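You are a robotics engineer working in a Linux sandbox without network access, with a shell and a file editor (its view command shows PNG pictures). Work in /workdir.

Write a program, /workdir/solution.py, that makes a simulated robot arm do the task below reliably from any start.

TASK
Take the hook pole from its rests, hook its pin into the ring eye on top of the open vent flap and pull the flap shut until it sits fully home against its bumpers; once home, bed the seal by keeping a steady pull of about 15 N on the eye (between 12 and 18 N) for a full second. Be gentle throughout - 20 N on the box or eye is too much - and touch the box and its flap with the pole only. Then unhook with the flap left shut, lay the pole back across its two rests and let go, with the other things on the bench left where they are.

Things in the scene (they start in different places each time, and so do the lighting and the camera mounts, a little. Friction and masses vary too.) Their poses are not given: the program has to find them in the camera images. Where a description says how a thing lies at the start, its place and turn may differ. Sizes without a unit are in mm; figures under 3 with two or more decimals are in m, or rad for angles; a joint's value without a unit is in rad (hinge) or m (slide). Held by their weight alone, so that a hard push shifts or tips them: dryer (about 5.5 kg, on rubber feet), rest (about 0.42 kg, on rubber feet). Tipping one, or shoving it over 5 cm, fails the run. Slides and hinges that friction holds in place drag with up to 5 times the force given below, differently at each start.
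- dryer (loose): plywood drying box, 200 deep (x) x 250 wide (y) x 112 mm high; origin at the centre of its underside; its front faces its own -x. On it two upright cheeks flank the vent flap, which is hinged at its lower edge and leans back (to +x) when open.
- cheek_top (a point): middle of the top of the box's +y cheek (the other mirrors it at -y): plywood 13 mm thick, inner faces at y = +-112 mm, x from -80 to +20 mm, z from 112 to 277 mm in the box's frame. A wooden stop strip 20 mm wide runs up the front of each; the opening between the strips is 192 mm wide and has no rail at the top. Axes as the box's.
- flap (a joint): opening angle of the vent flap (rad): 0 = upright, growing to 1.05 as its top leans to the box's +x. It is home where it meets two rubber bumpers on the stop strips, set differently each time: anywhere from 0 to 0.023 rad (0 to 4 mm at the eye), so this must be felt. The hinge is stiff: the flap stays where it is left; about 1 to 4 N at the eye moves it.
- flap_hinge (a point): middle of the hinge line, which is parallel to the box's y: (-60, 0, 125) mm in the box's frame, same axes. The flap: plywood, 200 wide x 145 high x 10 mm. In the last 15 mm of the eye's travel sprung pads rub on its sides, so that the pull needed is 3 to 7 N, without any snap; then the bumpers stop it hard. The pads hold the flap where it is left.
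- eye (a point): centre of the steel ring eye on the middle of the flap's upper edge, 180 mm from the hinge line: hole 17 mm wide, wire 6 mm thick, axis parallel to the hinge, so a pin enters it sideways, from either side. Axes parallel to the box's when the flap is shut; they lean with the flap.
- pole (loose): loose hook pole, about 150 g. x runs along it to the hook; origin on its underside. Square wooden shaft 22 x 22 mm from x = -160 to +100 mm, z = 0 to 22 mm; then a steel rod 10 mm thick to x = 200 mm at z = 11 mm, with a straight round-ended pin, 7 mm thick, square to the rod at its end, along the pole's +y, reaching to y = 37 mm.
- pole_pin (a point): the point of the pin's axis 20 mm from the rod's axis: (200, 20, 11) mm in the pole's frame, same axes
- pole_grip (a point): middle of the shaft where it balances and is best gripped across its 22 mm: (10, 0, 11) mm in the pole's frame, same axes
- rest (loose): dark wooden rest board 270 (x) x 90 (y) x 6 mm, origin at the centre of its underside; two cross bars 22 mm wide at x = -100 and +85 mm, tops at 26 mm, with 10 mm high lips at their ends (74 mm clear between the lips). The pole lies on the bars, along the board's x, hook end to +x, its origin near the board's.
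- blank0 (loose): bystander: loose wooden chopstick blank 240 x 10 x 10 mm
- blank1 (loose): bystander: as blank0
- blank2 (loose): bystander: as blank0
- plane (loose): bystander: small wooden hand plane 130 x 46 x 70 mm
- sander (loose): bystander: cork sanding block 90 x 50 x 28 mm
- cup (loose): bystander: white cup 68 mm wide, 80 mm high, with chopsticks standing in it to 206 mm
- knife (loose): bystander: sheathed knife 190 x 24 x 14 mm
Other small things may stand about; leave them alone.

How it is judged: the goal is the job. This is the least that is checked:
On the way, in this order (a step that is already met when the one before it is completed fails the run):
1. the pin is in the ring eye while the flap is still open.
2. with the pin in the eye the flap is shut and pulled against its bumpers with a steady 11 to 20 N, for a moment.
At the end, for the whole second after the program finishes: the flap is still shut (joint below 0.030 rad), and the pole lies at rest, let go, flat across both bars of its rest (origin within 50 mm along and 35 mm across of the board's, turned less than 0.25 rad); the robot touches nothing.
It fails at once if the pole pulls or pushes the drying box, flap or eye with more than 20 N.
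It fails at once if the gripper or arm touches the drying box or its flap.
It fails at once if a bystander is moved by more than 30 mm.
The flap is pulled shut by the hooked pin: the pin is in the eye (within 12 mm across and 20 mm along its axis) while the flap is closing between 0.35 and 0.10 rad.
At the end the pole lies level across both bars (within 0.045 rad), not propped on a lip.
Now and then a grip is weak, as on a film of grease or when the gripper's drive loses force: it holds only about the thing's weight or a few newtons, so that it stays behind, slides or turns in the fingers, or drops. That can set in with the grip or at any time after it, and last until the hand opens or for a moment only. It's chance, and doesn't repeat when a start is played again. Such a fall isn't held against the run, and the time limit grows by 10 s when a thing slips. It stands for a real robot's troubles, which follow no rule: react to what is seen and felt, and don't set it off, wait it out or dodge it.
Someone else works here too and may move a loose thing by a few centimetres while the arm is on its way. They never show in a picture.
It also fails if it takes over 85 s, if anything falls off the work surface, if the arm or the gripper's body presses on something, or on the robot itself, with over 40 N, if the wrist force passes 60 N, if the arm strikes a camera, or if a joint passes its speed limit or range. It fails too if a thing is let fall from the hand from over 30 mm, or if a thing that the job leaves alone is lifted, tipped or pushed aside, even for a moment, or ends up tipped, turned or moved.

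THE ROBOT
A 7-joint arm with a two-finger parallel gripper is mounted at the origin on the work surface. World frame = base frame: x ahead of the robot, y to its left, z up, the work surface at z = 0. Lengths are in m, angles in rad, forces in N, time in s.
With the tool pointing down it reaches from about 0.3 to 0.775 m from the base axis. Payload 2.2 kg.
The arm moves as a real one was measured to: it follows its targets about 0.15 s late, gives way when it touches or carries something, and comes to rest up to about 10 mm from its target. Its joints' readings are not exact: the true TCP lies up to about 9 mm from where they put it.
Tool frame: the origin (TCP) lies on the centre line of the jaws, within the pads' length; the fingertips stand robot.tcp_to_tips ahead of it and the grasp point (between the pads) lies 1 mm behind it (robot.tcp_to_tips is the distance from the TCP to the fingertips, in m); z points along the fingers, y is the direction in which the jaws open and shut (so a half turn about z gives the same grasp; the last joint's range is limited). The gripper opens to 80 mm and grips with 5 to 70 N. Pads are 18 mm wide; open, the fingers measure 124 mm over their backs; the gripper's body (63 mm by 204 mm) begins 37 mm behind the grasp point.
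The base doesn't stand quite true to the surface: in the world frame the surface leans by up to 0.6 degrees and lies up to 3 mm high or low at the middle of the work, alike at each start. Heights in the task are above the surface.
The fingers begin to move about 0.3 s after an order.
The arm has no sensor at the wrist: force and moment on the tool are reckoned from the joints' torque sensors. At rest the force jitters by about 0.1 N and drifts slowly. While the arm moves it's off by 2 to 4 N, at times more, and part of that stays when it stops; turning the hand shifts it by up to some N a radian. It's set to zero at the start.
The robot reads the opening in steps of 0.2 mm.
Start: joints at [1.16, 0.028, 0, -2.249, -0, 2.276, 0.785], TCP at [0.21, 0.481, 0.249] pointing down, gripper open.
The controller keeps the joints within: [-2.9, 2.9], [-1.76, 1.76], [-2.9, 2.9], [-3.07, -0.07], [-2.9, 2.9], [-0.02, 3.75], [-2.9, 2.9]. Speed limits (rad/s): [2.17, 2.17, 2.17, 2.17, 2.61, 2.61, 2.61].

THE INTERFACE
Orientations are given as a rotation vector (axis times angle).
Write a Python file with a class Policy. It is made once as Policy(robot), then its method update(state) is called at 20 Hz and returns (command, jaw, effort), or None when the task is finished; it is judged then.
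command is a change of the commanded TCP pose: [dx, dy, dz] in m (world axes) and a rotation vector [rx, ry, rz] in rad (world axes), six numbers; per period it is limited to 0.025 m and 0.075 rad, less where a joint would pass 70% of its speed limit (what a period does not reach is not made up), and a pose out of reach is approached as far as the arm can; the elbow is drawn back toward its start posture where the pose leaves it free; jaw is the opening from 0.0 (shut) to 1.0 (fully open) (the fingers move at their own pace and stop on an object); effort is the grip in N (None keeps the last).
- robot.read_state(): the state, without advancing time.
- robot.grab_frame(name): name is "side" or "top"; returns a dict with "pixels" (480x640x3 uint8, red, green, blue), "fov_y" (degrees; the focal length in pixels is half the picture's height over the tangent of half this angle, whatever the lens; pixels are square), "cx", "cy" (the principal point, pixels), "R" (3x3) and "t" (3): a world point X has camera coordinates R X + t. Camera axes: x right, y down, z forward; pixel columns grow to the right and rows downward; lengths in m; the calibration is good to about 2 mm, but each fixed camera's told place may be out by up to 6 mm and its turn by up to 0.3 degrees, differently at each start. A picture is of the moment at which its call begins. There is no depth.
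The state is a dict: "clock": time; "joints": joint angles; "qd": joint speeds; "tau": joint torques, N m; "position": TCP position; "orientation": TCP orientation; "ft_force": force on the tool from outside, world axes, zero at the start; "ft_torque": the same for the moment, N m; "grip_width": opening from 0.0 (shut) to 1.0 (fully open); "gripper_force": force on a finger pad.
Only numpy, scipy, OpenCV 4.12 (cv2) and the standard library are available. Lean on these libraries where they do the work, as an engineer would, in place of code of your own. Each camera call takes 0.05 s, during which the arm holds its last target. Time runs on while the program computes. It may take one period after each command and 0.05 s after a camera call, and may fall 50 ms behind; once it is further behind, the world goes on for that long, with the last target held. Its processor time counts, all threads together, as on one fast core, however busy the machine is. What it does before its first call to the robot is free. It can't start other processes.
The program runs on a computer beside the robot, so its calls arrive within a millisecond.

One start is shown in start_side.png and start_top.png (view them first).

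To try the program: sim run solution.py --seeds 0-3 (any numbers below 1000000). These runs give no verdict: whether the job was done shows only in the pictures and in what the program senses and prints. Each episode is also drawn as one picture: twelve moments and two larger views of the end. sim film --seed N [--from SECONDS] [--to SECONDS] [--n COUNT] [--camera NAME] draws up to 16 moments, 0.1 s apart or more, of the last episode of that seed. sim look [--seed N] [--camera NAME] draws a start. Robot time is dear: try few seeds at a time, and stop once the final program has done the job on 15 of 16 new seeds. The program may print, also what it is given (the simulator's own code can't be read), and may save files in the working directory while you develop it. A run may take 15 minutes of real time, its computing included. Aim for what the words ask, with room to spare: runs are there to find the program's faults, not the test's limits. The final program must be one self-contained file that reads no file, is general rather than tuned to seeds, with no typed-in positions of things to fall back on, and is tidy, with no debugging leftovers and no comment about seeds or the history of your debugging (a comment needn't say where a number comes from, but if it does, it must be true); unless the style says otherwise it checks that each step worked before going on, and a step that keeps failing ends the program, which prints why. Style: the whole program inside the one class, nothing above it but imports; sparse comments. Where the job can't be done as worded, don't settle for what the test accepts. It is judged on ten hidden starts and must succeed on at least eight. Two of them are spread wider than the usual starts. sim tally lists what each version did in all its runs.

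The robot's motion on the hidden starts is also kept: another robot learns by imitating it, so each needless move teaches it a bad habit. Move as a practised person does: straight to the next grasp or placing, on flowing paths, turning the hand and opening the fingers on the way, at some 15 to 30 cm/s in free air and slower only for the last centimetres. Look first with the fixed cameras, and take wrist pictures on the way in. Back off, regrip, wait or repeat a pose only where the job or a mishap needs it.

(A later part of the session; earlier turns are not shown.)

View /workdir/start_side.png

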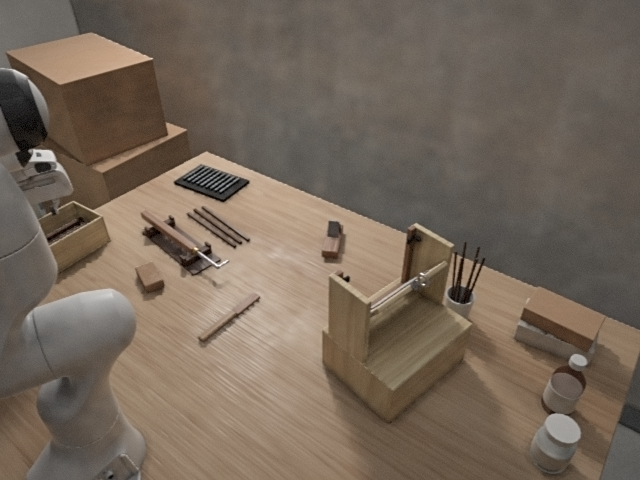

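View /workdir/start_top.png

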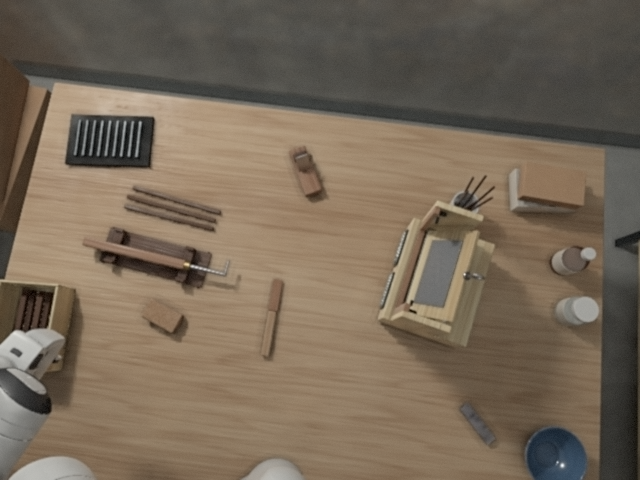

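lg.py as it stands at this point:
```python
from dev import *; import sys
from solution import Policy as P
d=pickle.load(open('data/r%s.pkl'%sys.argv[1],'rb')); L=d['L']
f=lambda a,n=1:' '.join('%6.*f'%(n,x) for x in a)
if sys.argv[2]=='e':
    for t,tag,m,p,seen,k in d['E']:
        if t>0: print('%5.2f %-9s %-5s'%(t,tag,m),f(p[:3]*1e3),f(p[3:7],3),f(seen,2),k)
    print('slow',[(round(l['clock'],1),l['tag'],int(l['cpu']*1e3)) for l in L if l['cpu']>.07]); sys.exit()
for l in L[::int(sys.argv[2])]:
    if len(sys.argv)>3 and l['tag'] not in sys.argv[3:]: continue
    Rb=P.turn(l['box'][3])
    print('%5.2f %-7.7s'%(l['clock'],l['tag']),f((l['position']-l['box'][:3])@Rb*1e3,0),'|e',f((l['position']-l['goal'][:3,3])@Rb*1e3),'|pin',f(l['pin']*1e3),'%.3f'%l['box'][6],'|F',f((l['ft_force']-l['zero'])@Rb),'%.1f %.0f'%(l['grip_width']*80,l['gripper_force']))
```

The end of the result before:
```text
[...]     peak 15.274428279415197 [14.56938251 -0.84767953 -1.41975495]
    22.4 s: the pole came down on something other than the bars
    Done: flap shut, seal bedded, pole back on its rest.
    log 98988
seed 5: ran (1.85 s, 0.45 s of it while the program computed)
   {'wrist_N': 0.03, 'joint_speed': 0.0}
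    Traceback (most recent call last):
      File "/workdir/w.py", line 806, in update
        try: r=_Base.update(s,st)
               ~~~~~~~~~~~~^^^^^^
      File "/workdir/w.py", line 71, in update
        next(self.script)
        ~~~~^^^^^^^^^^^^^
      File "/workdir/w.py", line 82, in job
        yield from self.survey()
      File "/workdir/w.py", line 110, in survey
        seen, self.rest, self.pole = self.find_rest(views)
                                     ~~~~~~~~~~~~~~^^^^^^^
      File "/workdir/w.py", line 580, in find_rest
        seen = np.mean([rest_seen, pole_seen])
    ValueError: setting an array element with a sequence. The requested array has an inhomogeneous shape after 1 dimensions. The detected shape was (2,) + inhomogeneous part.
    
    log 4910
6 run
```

```bash
cd /workdir; python3 lg.py 98988 4; python3 lg.py 98988 e
```

```text
 0.00 pick_up   -353   -596    250 |e    0.0   -1.2    0.2 |pin    0.0    0.0    0.0 0.776 |F    0.0    0.0    0.0 80.0 0
 1.02 pick_up   -353   -594    249 |e    0.9  -24.0    4.9 |pin    0.0    0.0    0.0 0.776 |F   -0.3   -1.8    0.4 80.0 0
 1.23 pick_up   -352   -567    245 |e    3.1  -37.8   10.0 |pin    0.0    0.0    0.0 0.776 |F   -1.1   -0.2    0.3 73.8 0
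 1.43 pick_up   -350   -524    237 |e    6.2  -42.9   14.5 |pin    0.0    0.0    0.0 0.776 |F   -1.3    1.0    1.5 60.5 0
 1.73 pick_up   -352   -460    217 |e    6.5  -47.2   19.6 |pin    0.0    0.0    0.0 0.776 |F   -0.5    2.3   -0.4 60.0 0
 1.93 pick_up   -353   -421    202 |e    6.5  -51.7   28.5 |pin    0.0    0.0    0.0 0.776 |F   -1.2   -0.8    1.3 60.0 0
 2.23 pick_up   -357   -357    163 |e    4.0  -37.4   40.1 |pin    0.0    0.0    0.0 0.776 |F   -1.7   -0.3    1.1 60.0 0
 2.42 pick_up   -354   -323    127 |e    8.0  -16.8   43.5 |pin    0.0    0.0    0.0 0.776 |F   -1.2    2.3    2.2 60.0 0
 2.62 pick_up   -354   -304     80 |e    8.3   -0.3   22.4 |pin    0.0    0.0    0.0 0.776 |F   -1.8    1.7    0.4 60.0 0
 2.83 pick_up   -357   -302     54 |e    5.0    0.8    8.6 |pin    0.0    0.0    0.0 0.776 |F   -2.2    1.3    1.6 60.0 0
 3.02 pick_up   -359   -302     45 |e    3.3    1.3    5.2 |pin    0.0    0.0    0.0 0.776 |F   -1.1    1.5    1.9 60.0 0
 3.23 pick_up   -360   -302     40 |e    2.3    1.6    2.1 |pin    0.0    0.0    0.0 0.776 |F   -1.4    1.6    1.9 60.0 0
 3.42 pick_up   -361   -301     38 |e    1.1    1.8   -0.3 |pin    0.0    0.0    0.0 0.776 |F   -1.5    2.4    2.0 60.0 0
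 3.62 pick_up   -362   -302     38 |e   -0.2    1.2   -0.2 |pin    0.0    0.0    0.0 0.776 |F   -1.8    2.5    2.0 49.3 0
 3.83 pick_up   -362   -303     38 |e   -0.6    0.8   -0.2 |pin    0.0    0.0    0.0 0.776 |F   -2.5    2.9    1.8 29.6 0
 4.03 hook      -362   -303     38 |e   -0.6    0.7   -7.7 |pin -281.0 -181.1 -215.0 0.776 |F   -1.8    2.5    1.7 21.2 70
 4.22 hook      -365   -302     39 |e   -2.9    1.2  -33.7 |pin -283.3 -180.5 -213.9 0.776 |F   -1.4    2.7   -0.6 21.2 70
 4.42 hook      -373   -300     59 |e  -11.8    2.2  -60.3 |pin -291.5 -178.6 -196.9 0.776 |F   -1.9    1.9   -2.3 21.2 70
 4.62 hook      -377   -298    111 |e  -18.6    0.6  -58.5 |pin -294.5 -177.4 -146.3 0.776 |F   -1.8    1.7   -1.7 21.2 70
 4.83 hook      -374   -293    167 |e  -22.4   -3.8  -50.4 |pin -288.5 -176.3  -90.8 0.776 |F   -1.8    1.7   -0.3 21.2 70
 5.12 hook      -359   -278    227 |e  -29.9  -17.5  -52.7 |pin -267.5 -171.5  -36.5 0.776 |F   -2.2   -0.1   -2.6 21.2 70
 5.33 hook      -340   -250    272 |e  -35.8  -21.7  -40.0 |pin -242.7 -166.6   -1.2 0.776 |F   -2.0    0.9   -1.1 21.2 70
 5.53 hook      -309   -215    317 |e  -33.5  -22.0  -16.8 |pin -204.5 -150.8   31.2 0.776 |F   -0.8    1.1   -0.1 21.2 70
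 5.83 hook      -266   -170    336 |e  -37.1  -31.0  -11.4 |pin -156.8 -129.2   39.8 0.776 |F   -0.5    1.4   -1.2 21.2 70
 6.03 hook      -234   -137    343 |e  -38.4  -33.5   -6.1 |pin -120.6 -109.6   42.0 0.776 |F   -3.3   -0.1   -2.3 21.2 70
 6.22 hook      -186    -94    347 |e  -24.5  -21.1    4.0 |pin  -73.2  -78.7   39.7 0.776 |F   -1.0    1.8   -0.6 21.2 70
 6.42 hook      -156    -71    342 |e  -21.2  -16.9    9.3 |pin  -43.6  -59.3   31.7 0.776 |F   -0.6    0.3   -0.5 21.2 70
 6.62 hook      -129    -54    332 |e   -9.1   -7.0    7.9 |pin  -16.9  -43.4   20.8 0.776 |F   -0.4    1.0   -0.6 21.2 70
 6.83 hook      -115    -48    322 |e   -2.0   -1.5    2.9 |pin   -3.1  -36.5   10.6 0.776 |F   -1.6    1.4   -0.9 21.2 70
 7.03 hook      -112    -47    316 |e   -1.3   -1.0   -0.2 |pin    0.5  -35.2    4.8 0.776 |F   -1.3    1.2   -1.0 21.2 70
 7.33 hook      -110    -46    313 |e    0.2   -0.0   -3.7 |pin    1.8  -34.0    0.8 0.776 |F   -1.8    1.8   -0.8 21.2 70
 7.53 hook      -111    -46    312 |e   -0.5   -3.0   -4.2 |pin    1.4  -33.6    0.1 0.776 |F    0.1   -0.2   -0.3 21.2 70
 7.72 hook      -112    -43    311 |e   -0.7   -8.8   -5.2 |pin    1.0  -31.3   -1.3 0.776 |F   -0.1   -0.9   -1.2 21.2 70
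 7.92 hook      -111    -35    311 |e    0.5   -8.0   -4.3 |pin    2.0  -22.2   -0.7 0.776 |F   -0.8   -0.9   -1.2 21.2 70
 8.12 hook      -112    -24    311 |e   -0.5   -5.5   -4.5 |pin    0.7  -11.5   -1.2 0.776 |F   -0.6   -1.2   -1.5 21.2 70
 8.32 hook      -113    -15    311 |e   -1.8   -0.6   -4.8 |pin   -0.7   -1.8   -1.8 0.776 |F   -1.2   -1.8   -0.8 21.2 70
 8.53 pull_sh   -114     -9    311 |e   -1.1    5.1   -5.8 |pin   -5.2    4.2    1.9 0.805 |F   -1.0   -1.6   -1.2 21.2 70
 8.72 pull_sh   -116     -8    312 |e    1.5    7.8   -9.2 |pin   -6.1    5.5    0.9 0.793 |F    0.3   -1.2   -1.1 21.2 70
 8.97 pull_sh   -120     -9    316 |e    8.3   10.3  -14.0 |pin   -6.1    6.0    0.7 0.763 |F    4.4   -0.6   -1.7 21.2 70
 9.22 pull_sh   -128    -12    324 |e   13.5    9.7  -10.8 |pin   -3.8    3.8    3.2 0.687 |F    4.5    0.3   -0.5 21.2 70
 9.43 pull_sh   -143    -17    332 |e   11.2    4.4   -2.2 |pin   -3.9   -0.8    3.2 0.590 |F    4.2   -1.1    0.6 21.2 70
 9.72 pull_sh   -159    -17    328 |e   12.2    4.8   -8.2 |pin   -4.5   -1.2    2.2 0.506 |F    3.8   -0.5   -0.0 21.2 70
 9.93 pull_sh   -170    -17    332 |e   14.0    4.7   -4.5 |pin   -3.4   -1.3    4.6 0.434 |F    3.5   -0.5    0.2 21.2 70
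10.12 pull_sh   -186    -18    332 |e   11.1    3.1   -1.5 |pin   -3.6   -2.1    5.1 0.347 |F    3.4   -1.0    0.3 21.2 70
10.43 pull_sh   -202    -17    326 |e   13.8    4.3   -5.2 |pin   -5.0   -0.7   -0.5 0.265 |F    3.9   -2.1    0.6 21.2 70
10.62 pull_sh   -217    -18    326 |e   11.3    3.5   -0.7 |pin   -4.9   -1.3    1.0 0.186 |F    2.6   -1.5    0.4 21.2 70
10.82 pull_sh   -230    -19    321 |e    5.9    2.9   -0.3 |pin   -4.9   -1.5    1.1 0.114 |F    2.5   -1.8    0.3 21.2 70
11.03 pull_sh   -237    -18    315 |e    4.4    3.8   -4.8 |pin   -5.0   -1.3    1.0 0.077 |F    4.2   -1.9    0.4 21.2 70
11.22 pull_sh   -239    -16    312 |e    7.5    5.3   -7.5 |pin   -4.9   -1.1    2.9 0.068 |F    6.0   -2.2    0.4 21.2 70
11.43 pull_sh   -245    -16    314 |e    6.0    5.6   -6.4 |pin   -5.0   -0.8    4.4 0.037 |F    4.2   -2.6    0.3 21.2 70
11.62 bed_sea   -249    -16    314 |e    2.1    6.1   -6.2 |pin   -5.8   -0.9    5.0 0.019 |F    6.0   -2.2   -0.6 21.2 70
11.82 bed_sea   -249    -15    313 |e   -1.0    8.2   -6.5 |pin   -5.7   -0.6    4.9 0.019 |F    4.7   -2.3   -0.5 21.2 70
12.03 bed_sea   -249    -15    313 |e   -4.5    2.6   -0.4 |pin   -5.5   -0.6    5.0 0.019 |F    3.6   -2.3   -0.4 21.2 70
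12.22 bed_sea   -248    -15    313 |e   -4.4    2.6   -0.5 |pin   -5.4   -0.6    5.2 0.019 |F    2.5   -2.1   -0.4 21.2 70
12.43 bed_sea   -248    -16    312 |e   -4.2    2.2   -1.1 |pin   -5.2   -1.0    4.9 0.019 |F    1.1   -1.7   -0.2 21.2 70
12.62 bed_sea   -248    -16    312 |e   -4.0    1.9   -1.6 |pin   -5.0   -1.3    4.7 0.019 |F    0.1   -1.5    0.1 21.2 70
12.82 bed_sea   -248    -17    312 |e   -3.6    1.1   -1.5 |pin   -4.6   -2.0    5.1 0.019 |F   -1.0   -1.3    0.2 21.2 70
13.03 bed_sea   -246    -18    313 |e   -2.4   -0.3   -0.3 |pin   -3.5   -3.4    6.4 0.019 |F   -1.4   -1.5    0.5 21.2 70
13.22 bed_sea   -245    -19    313 |e    1.0   -1.8   -0.2 |pin   -1.5   -4.5    6.9 0.019 |F   -0.0   -0.0    0.2 21.2 70
13.43 bed_sea   -244    -19    313 |e    4.4   -3.6   -0.5 |pin   -1.1   -4.7    6.8 0.019 |F   -0.5   -0.0    0.3 21.2 70
13.62 bed_sea   -245    -20    313 |e    6.3   -6.3   -0.6 |pin   -2.3   -5.2    6.8 0.019 |F   -0.3   -0.0    0.3 21.2 70
13.82 bed_sea   -246    -20    314 |e    8.2   -8.1    0.6 |pin   -3.3   -4.9    7.7 0.019 |F    0.5    0.0   -0.3 21.2 70
14.03 bed_sea   -247    -19    315 |e   10.6   -8.8    1.7 |pin   -4.0   -4.1    8.5 0.019 |F    1.6   -0.2   -0.7 21.2 70
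14.22 bed_sea   -248    -17    314 |e   12.5   -7.2    0.7 |pin   -5.0   -2.1    7.6 0.019 |F    3.8   -0.7   -0.9 21.2 70
14.43 bed_sea   -249    -15    314 |e   14.6   -5.1   -0.2 |pin   -5.6   -0.3    6.9 0.019 |F    6.3   -1.3   -0.9 21.2 70
14.62 bed_sea   -249    -15    314 |e   16.3   -4.7   -0.0 |pin   -5.9   -0.4    7.7 0.019 |F    8.1   -1.1   -1.1 21.2 70
14.82 bed_sea   -249    -14    314 |e   17.5   -4.4   -0.2 |pin   -6.0   -0.3    8.1 0.019 |F    9.5   -0.9   -1.3 21.2 70
15.03 bed_sea   -249    -14    313 |e   18.3   -4.1   -0.2 |pin   -6.1   -0.3    8.5 0.019 |F   10.6   -0.7   -1.6 21.2 70
15.22 bed_sea   -249    -14    313 |e   18.8   -3.9   -0.1 |pin   -6.2   -0.3    8.6 0.019 |F   11.1   -0.8   -1.6 21.2 70
15.43 bed_sea   -249    -14    313 |e   19.4   -3.8   -0.1 |pin   -6.3   -0.3    8.7 0.019 |F   11.6   -0.8   -1.5 21.2 70
15.62 bed_sea   -249    -14    313 |e   19.9   -3.7   -0.1 |pin   -6.3   -0.3    8.7 0.019 |F   12.0   -0.7   -1.5 21.2 70
15.82 bed_sea   -250    -13    312 |e   20.5   -3.6   -0.2 |pin   -6.4   -0.3    8.7 0.019 |F   12.5   -0.7   -1.3 21.2 70
16.02 bed_sea   -250    -13    312 |e   21.0   -3.5   -0.3 |pin   -6.4   -0.3    8.9 0.019 |F   13.0   -0.7   -1.4 21.2 70
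16.23 bed_sea   -250    -13    312 |e   21.5   -3.4   -0.2 |pin   -6.5   -0.3    9.0 0.019 |F   13.4   -0.9   -1.5 21.2 70
16.43 bed_sea   -250    -13    312 |e   22.1   -3.3   -0.1 |pin   -6.6   -0.2    9.1 0.019 |F   14.2   -0.9   -1.5 21.2 70
16.62 bed_sea   -250    -13    312 |e   22.6   -3.2   -0.2 |pin   -6.6   -0.2    9.1 0.019 |F   14.3   -0.7   -1.5 21.2 70
16.82 bed_sea   -250    -13    312 |e   23.0   -3.1   -0.2 |pin   -6.8   -0.2    9.2 0.019 |F   14.6   -0.8   -1.5 21.2 70
17.02 bed_sea   -251    -13    312 |e   23.0   -3.1   -0.1 |pin   -7.4   -0.2    9.2 0.019 |F   14.7   -1.0   -1.5 21.2 70
17.23 bed_sea   -251    -13    312 |e   23.0   -3.1   -0.1 |pin   -8.0   -0.2    9.2 0.019 |F   14.9   -0.9   -1.5 21.2 70
17.43 bed_sea   -252    -13    312 |e   23.1   -3.1   -0.1 |pin   -8.6   -0.2    9.2 0.019 |F   14.8   -0.9   -1.5 21.2 70
17.62 unhook    -252    -13    312 |e   20.7   -3.0    0.2 |pin   -9.2   -0.2    9.2 0.019 |F   14.6   -0.8   -1.5 21.2 70
17.82 unhook    -252    -13    311 |e   12.8   -1.9    1.0 |pin   -8.7    0.0    9.4 0.019 |F   13.7   -1.3   -1.3 21.2 70
18.02 unhook    -249    -12    310 |e    8.9   -0.4    0.2 |pin   -5.9    0.0    8.7 0.019 |F    9.0   -0.1   -1.3 21.2 70
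18.23 unhook    -249    -12    309 |e    5.6   -1.2   -0.7 |pin   -5.4   -0.5    7.7 0.019 |F    5.4    0.8   -0.6 21.2 70
18.43 unhook    -248    -12    308 |e   -0.9    0.9   -2.8 |pin   -5.0   -0.4    7.0 0.019 |F    3.4    0.8   -0.6 21.2 70
18.62 unhook    -248    -12    310 |e   -0.7    0.8   -1.4 |pin   -4.8   -0.4    7.7 0.019 |F    3.2    0.8   -1.1 21.2 70
18.82 unhook    -248    -13    311 |e   -0.5    6.9   -0.2 |pin   -4.6   -0.6    8.7 0.019 |F    2.9    0.8   -1.4 21.2 70
19.02 unhook    -248    -17    311 |e   -0.5   12.5   -0.1 |pin   -4.7   -4.0    9.0 0.019 |F    4.5    2.0   -1.4 21.2 70
19.23 unhook    -248    -28    312 |e   -0.2   12.0    0.6 |pin   -4.6  -12.5   10.0 0.019 |F    4.9    1.8   -2.2 21.2 70
19.43 unhook    -250    -41    313 |e   -3.0    5.5    2.3 |pin   -7.5  -25.2   11.5 0.019 |F    1.1    0.7   -0.1 21.2 70
19.62 lay_dow   -251    -51    314 |e   -2.7   -2.4    2.5 |pin   -8.1  -35.4   12.1 0.019 |F   -0.2   -0.0    0.1 21.2 70
19.82 lay_dow   -248    -54    314 |e   13.2   -1.3   -8.8 |pin   -5.4  -38.2   11.1 0.019 |F    0.8   -0.1   -0.0 21.2 70
20.02 lay_dow   -259    -57    321 |e   27.5   18.4  -16.5 |pin  -16.0  -40.4   15.9 0.019 |F    2.0    1.4   -1.8 21.2 70
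20.23 lay_dow   -288    -81    337 |e   23.5   37.5   -7.7 |pin  -45.6  -61.2   29.2 0.019 |F    1.1    1.7    0.6 21.2 70
20.52 lay_dow   -326   -133    345 |e   13.6   50.6    9.9 |pin  -85.2 -106.7   36.7 0.019 |F    0.5    1.9    0.4 21.2 70
20.73 lay_dow   -347   -187    335 |e    6.8   39.5   20.5 |pin -108.3 -148.7   28.8 0.019 |F    1.4   -0.0    0.1 21.2 70
20.93 lay_dow   -364   -242    314 |e    0.0   20.9   33.0 |pin -129.9 -186.7    8.1 0.019 |F    1.0   -0.8    0.4 21.2 70
21.12 lay_dow   -370   -273    279 |e    0.8   14.0   40.8 |pin -140.7 -203.4  -27.7 0.019 |F    2.1   -0.6    0.9 21.2 70
21.43 lay_dow   -371   -302    227 |e    4.0    0.8   58.3 |pin -149.4 -215.1  -79.9 0.019 |F    1.4    0.9    0.7 21.2 70
21.62 lay_dow   -369   -313    177 |e    5.7   -9.8   -4.2 |pin -154.6 -213.4 -131.5 0.019 |F    1.5    0.3   -3.0 21.2 70
21.82 lay_dow   -374   -312    171 |e    0.4   -9.5  -35.9 |pin -162.4 -209.1 -138.9 0.019 |F    1.4    1.3   -1.1 21.2 70
22.02 lay_dow   -380   -306    205 |e   -5.2   -3.4  -14.8 |pin -169.6 -201.1 -107.2 0.019 |F    0.0    1.8    0.7 21.2 70
22.23 lay_dow   -378   -307    222 |e   -2.8   -3.8   -4.5 |pin -167.7 -200.8  -89.7 0.019 |F    1.0    1.6    0.2 21.2 70
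22.43 lay_dow   -376   -305    224 |e   -0.4   -2.2   -4.9 |pin -166.5 -199.1  -86.3 0.019 |F    0.7    1.4   -0.6 21.2 70
22.62 lay_dow   -376   -303    227 |e    0.0    1.7   15.1 |pin -166.7 -196.7  -83.0 0.019 |F    1.0    1.6    0.1 21.2 70
22.82 lay_dow   -372   -307    219 |e    3.5   -0.8   44.9 |pin -162.8 -200.1  -89.0 0.019 |F    0.7    1.8    1.2 21.2 70
23.12 lay_dow   -369   -309    171 |e    8.0   -2.1   64.8 |pin -158.4 -198.7 -133.6 0.019 |F    1.0    1.1    3.6 21.2 70
23.43 lay_dow   -368   -313     97 |e    9.3   -4.9   31.1 |pin -157.9 -199.4 -216.1 0.006 |F    2.3    1.7    1.2 21.2 70
23.62 lay_dow   -368   -315     67 |e    8.9   -6.4   10.9 |pin -158.5 -200.2 -247.1 0.006 |F    2.1    1.6   -1.8 21.2 70
23.82 lay_dow   -370   -313     58 |e    6.7   -4.8    5.8 |pin -160.9 -198.2 -256.4 0.006 |F    2.7    1.5   -0.4 21.2 70
24.02 lay_dow   -373   -311     56 |e    4.0   -2.6    6.6 |pin -163.6 -195.8 -257.9 0.006 |F    2.5    0.8    0.1 21.2 70
24.23 lay_dow   -374   -309     51 |e    2.2   -0.8    6.0 |pin -165.5 -193.8 -262.0 0.006 |F    2.8    1.0    0.4 21.2 70
24.43 lay_dow   -376   -308     45 |e    0.9    0.3    3.7 |pin -167.0 -192.4 -267.7 0.006 |F    2.1    1.2    0.1 21.2 70
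24.62 lay_dow   -377   -308     40 |e    0.1    0.7    3.0 |pin -168.2 -191.5 -271.9 0.006 |F    1.7    1.1    0.9 21.2 70
24.82 lay_dow   -377   -308     39 |e    0.0    0.0    0.0 |pin    0.0    0.0    0.0 0.006 |F    1.8    0.9    3.2 21.2 70
25.02 lay_dow   -377   -308     38 |e   -0.1   -0.0   -0.5 |pin    0.0    0.0    0.0 0.006 |F    2.4    0.2    4.8 21.2 70
25.23 lay_dow   -377   -307     37 |e   -0.5    0.2   -1.4 |pin    0.0    0.0    0.0 0.006 |F    1.8    1.2    1.6 27.4 0
25.43 pick_up   -377   -307     35 |e   -1.5    3.9   -4.0 |pin    0.0    0.0    0.0 0.006 |F    2.3    0.9    1.4 46.7 0
25.73 pick_up   -379   -311     35 |e   -3.4    2.9    1.6 |pin    0.0    0.0    0.0 0.006 |F    1.8    1.7    1.4 60.0 0
26.11 pick_up   -378   -314     32 |e   -1.1    1.6   -2.2 |pin    0.0    0.0    0.0 0.006 |F    0.9    2.1    2.3 60.0 0
26.31 pick_up   -379   -316     32 |e   -2.2   -1.2   -2.1 |pin    0.0    0.0    0.0 0.006 |F    1.0    2.1    1.2 60.0 0
26.51 pick_up   -379   -315     32 |e   -1.9    0.0   -1.7 |pin    0.0    0.0    0.0 0.006 |F    1.2    1.6    1.1 53.8 0
26.71 pick_up   -379   -314     33 |e   -1.5    1.1   -1.6 |pin    0.0    0.0    0.0 0.006 |F    1.1    1.4    1.4 34.6 0
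26.91 lay_dow   -379   -314     33 |e   -0.6    1.0   -4.5 |pin -174.2 -190.3 -271.0 0.006 |F    0.8    1.4    1.0 20.6 70
27.21 lay_dow   -379   -315     33 |e   -2.3   -3.8  -10.5 |pin -170.6 -196.6 -269.3 0.006 |F    1.1    1.2   -0.4 20.6 70
27.51 lay_dow   -381   -309     42 |e   -2.2   -0.9    0.6 |pin -169.1 -193.8 -262.3 0.006 |F    0.8    1.3    0.5 20.6 70
27.71 lay_dow   -379   -307     42 |e   -0.7    1.0    4.4 |pin -167.3 -192.4 -262.1 0.006 |F    1.0    1.7    0.5 20.6 70
27.91 lay_dow   -377   -307     40 |e    1.7    0.3    6.7 |pin -164.7 -193.2 -263.2 0.006 |F    1.0    1.3    0.6 20.6 70
28.11 lay_dow   -375   -308     38 |e    3.9   -0.5    8.5 |pin -162.5 -194.1 -264.9 0.006 |F    1.4    1.4    0.5 20.6 70
28.31 lay_dow   -372   -309     33 |e    6.3   -1.8    7.2 |pin -160.0 -195.5 -269.2 0.006 |F    1.9    2.0   -0.0 20.6 70
28.51 lay_dow   -374   -309     32 |e   -0.9    0.3   -0.0 |pin    0.0    0.0    0.0 0.006 |F    4.4    2.1    7.4 20.6 70
28.71 lay_dow   -374   -309     32 |e   -1.6    0.5   -0.0 |pin    0.0    0.0    0.0 0.006 |F    4.6    1.7    7.7 20.6 70
28.91 lay_dow   -374   -309     30 |e   -1.2    0.3   -2.9 |pin    0.0    0.0    0.0 0.006 |F    2.9    2.1    3.5 36.3 0
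29.11 withdra   -374   -309     30 |e   -1.4    0.4  -15.3 |pin    0.0    0.0    0.0 0.006 |F    3.0    1.7    2.9 56.0 0
29.31 withdra   -378   -308     34 |e   -5.6    1.9  -39.8 |pin    0.0    0.0    0.0 0.006 |F    3.1    1.8   -0.2 60.0 0
29.51 withdra   -385   -305     61 |e  -11.8    4.4  -39.6 |pin    0.0    0.0    0.0 0.006 |F    3.2    1.2   -0.5 60.0 0
29.71 withdra   -386   -305     95 |e  -13.0    4.0  -19.0 |pin    0.0    0.0    0.0 0.006 |F    2.2    1.3    0.9 60.0 0
29.91 withdra   -382   -307    109 |e   -9.4    2.7  -11.5 |pin    0.0    0.0    0.0 0.006 |F    2.4    1.7    0.5 60.0 0
30.11 withdra   -380   -307    114 |e   -6.7    2.0   -8.3 |pin    0.0    0.0    0.0 0.006 |F    1.8    1.5    0.3 60.0 0
 1.73 pick_up   rest   465.3  368.1    0.8  4.744  0.000  0.000  0.000   0.60   0.64 4
 1.77 pick_up   pole   467.3  341.4   37.8 -1.504  0.001  0.000  0.000   0.74   0.72 4
 2.17 pick_up   rest   465.2  367.8    0.8  4.744  0.000  0.000  0.000   0.64   0.64 6
 2.23 pick_up   pole   467.3  341.2   37.8 -1.501  0.001  0.000  0.000   0.76   0.73 6
 5.08 hook      box    547.6 -123.9   -1.3  4.186  0.002 -0.001  0.776   0.70   0.61 8
 5.12 hook      pole    -5.1   -6.3   -2.5  0.002 -0.006  0.001  0.000   0.74   0.69 8
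 5.83 hook      box    547.6 -124.2   -1.3  4.187  0.002 -0.001  0.774   0.69   0.60 10
 5.88 hook      pole    -2.2   -5.9   -2.5 -0.002 -0.011  0.002  0.000   0.80   0.71 10
 7.28 hook      box    547.7 -123.9   -1.3  4.187  0.002 -0.001  0.773   0.66   0.60 12
 7.33 hook      pole    -1.5   -5.9   -1.5 -0.003 -0.010  0.001  0.000   0.70   0.63 12
 9.07 pull_shut pole    -1.9   -6.8    2.5 -0.004 -0.013  0.002  0.000   0.69   0.65 14
 9.12 pull_shut flap   547.7 -124.0   -1.3  4.186  0.002 -0.001  0.768   0.68   0.60 14
 9.72 pull_shut pole    -2.5   -7.0    4.4 -0.001 -0.008  0.001  0.000   0.67   0.65 16
 9.78 pull_shut flap   547.7 -124.0   -1.3  4.186  0.002 -0.001  0.539   0.55   0.59 16
10.38 pull_shut pole    -2.6   -6.3    0.2  0.001 -0.002  0.001  0.000   0.70   0.66 18
10.43 pull_shut flap   547.7 -124.0   -1.3  4.186  0.002 -0.001  0.292   0.59   0.63 18
20.48 lay_down  pole    -3.8   -6.3   -2.2  0.006 -0.007  0.002  0.000   0.82   0.65 20
20.52 lay_down  rest   463.9  369.3    0.6  4.745  0.000  0.000  0.000   0.70 20
21.38 lay_down  pole    -3.6   -6.2   -3.3  0.001 -0.016  0.002  0.000   0.68   0.74 22
21.43 lay_down  rest   464.7  367.9    0.8  4.749  0.000  0.000  0.000   0.58   0.70 22
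23.02 lay_down  pole    -0.5   -5.8   -1.6 -0.000 -0.021  0.001  0.000   0.63   0.65 24
23.07 lay_down  rest   465.0  368.3    0.7  4.748  0.000  0.000  0.000   0.64   0.70 24
23.32 lay_down  pole    -1.1   -5.1   -4.9 -0.005 -0.013  0.001  0.000   0.71   0.68 26
23.38 lay_down  rest   464.9  367.5    0.9  4.748  0.000  0.000  0.000   0.64   0.73 26
23.43 lay_down  flap   547.7 -124.0   -1.3  4.186  0.002 -0.001  0.006   0.54   0.76 26
25.68 pick_up   rest   465.9  367.2   -0.0  4.745  0.000  0.000  0.000   0.63   0.63 28
25.73 pick_up   pole   464.6  361.2   33.9 -1.493  0.008 -0.001  0.000   0.77   0.70 28
25.73 pick_up   pole   464.6  361.1   33.9 -1.493  0.008 -0.001  0.000   0.77   0.70 28
26.01 pick_up   rest   466.1  367.3    0.0  4.743  0.000  0.000  0.000   0.65   0.64 30
26.06 pick_up   pole   464.8  361.0   34.1 -1.490  0.007 -0.001  0.000   0.77   0.70 30
27.16 lay_down  pole     0.1   -6.4    3.6  0.001  0.002  0.001  0.000   0.79   0.64 32
27.21 lay_down  rest   465.9  367.2    0.1  4.744  0.000  0.000  0.000   0.66   0.64 32
27.41 lay_down  pole     0.5   -6.5    3.5  0.002  0.003  0.001  0.000   0.81   0.65 34
27.46 lay_down  rest   465.7  367.2    0.1  4.746  0.000  0.000  0.000   0.63   0.62 34
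27.51 lay_down  flap   547.7 -124.0   -1.3  4.186  0.002 -0.001  0.006   0.56   0.76 34
30.31 withdraw  rest   465.0  366.9    0.8  4.749  0.000  0.000  0.000   0.67   0.65 36
30.36 withdraw  pole   462.5  355.7   36.1 -1.540  0.006  0.009  0.000   0.79   0.71 36
slow [(0.0, 'pick_up', 774), (25.7, 'pick_up', 141)]
```

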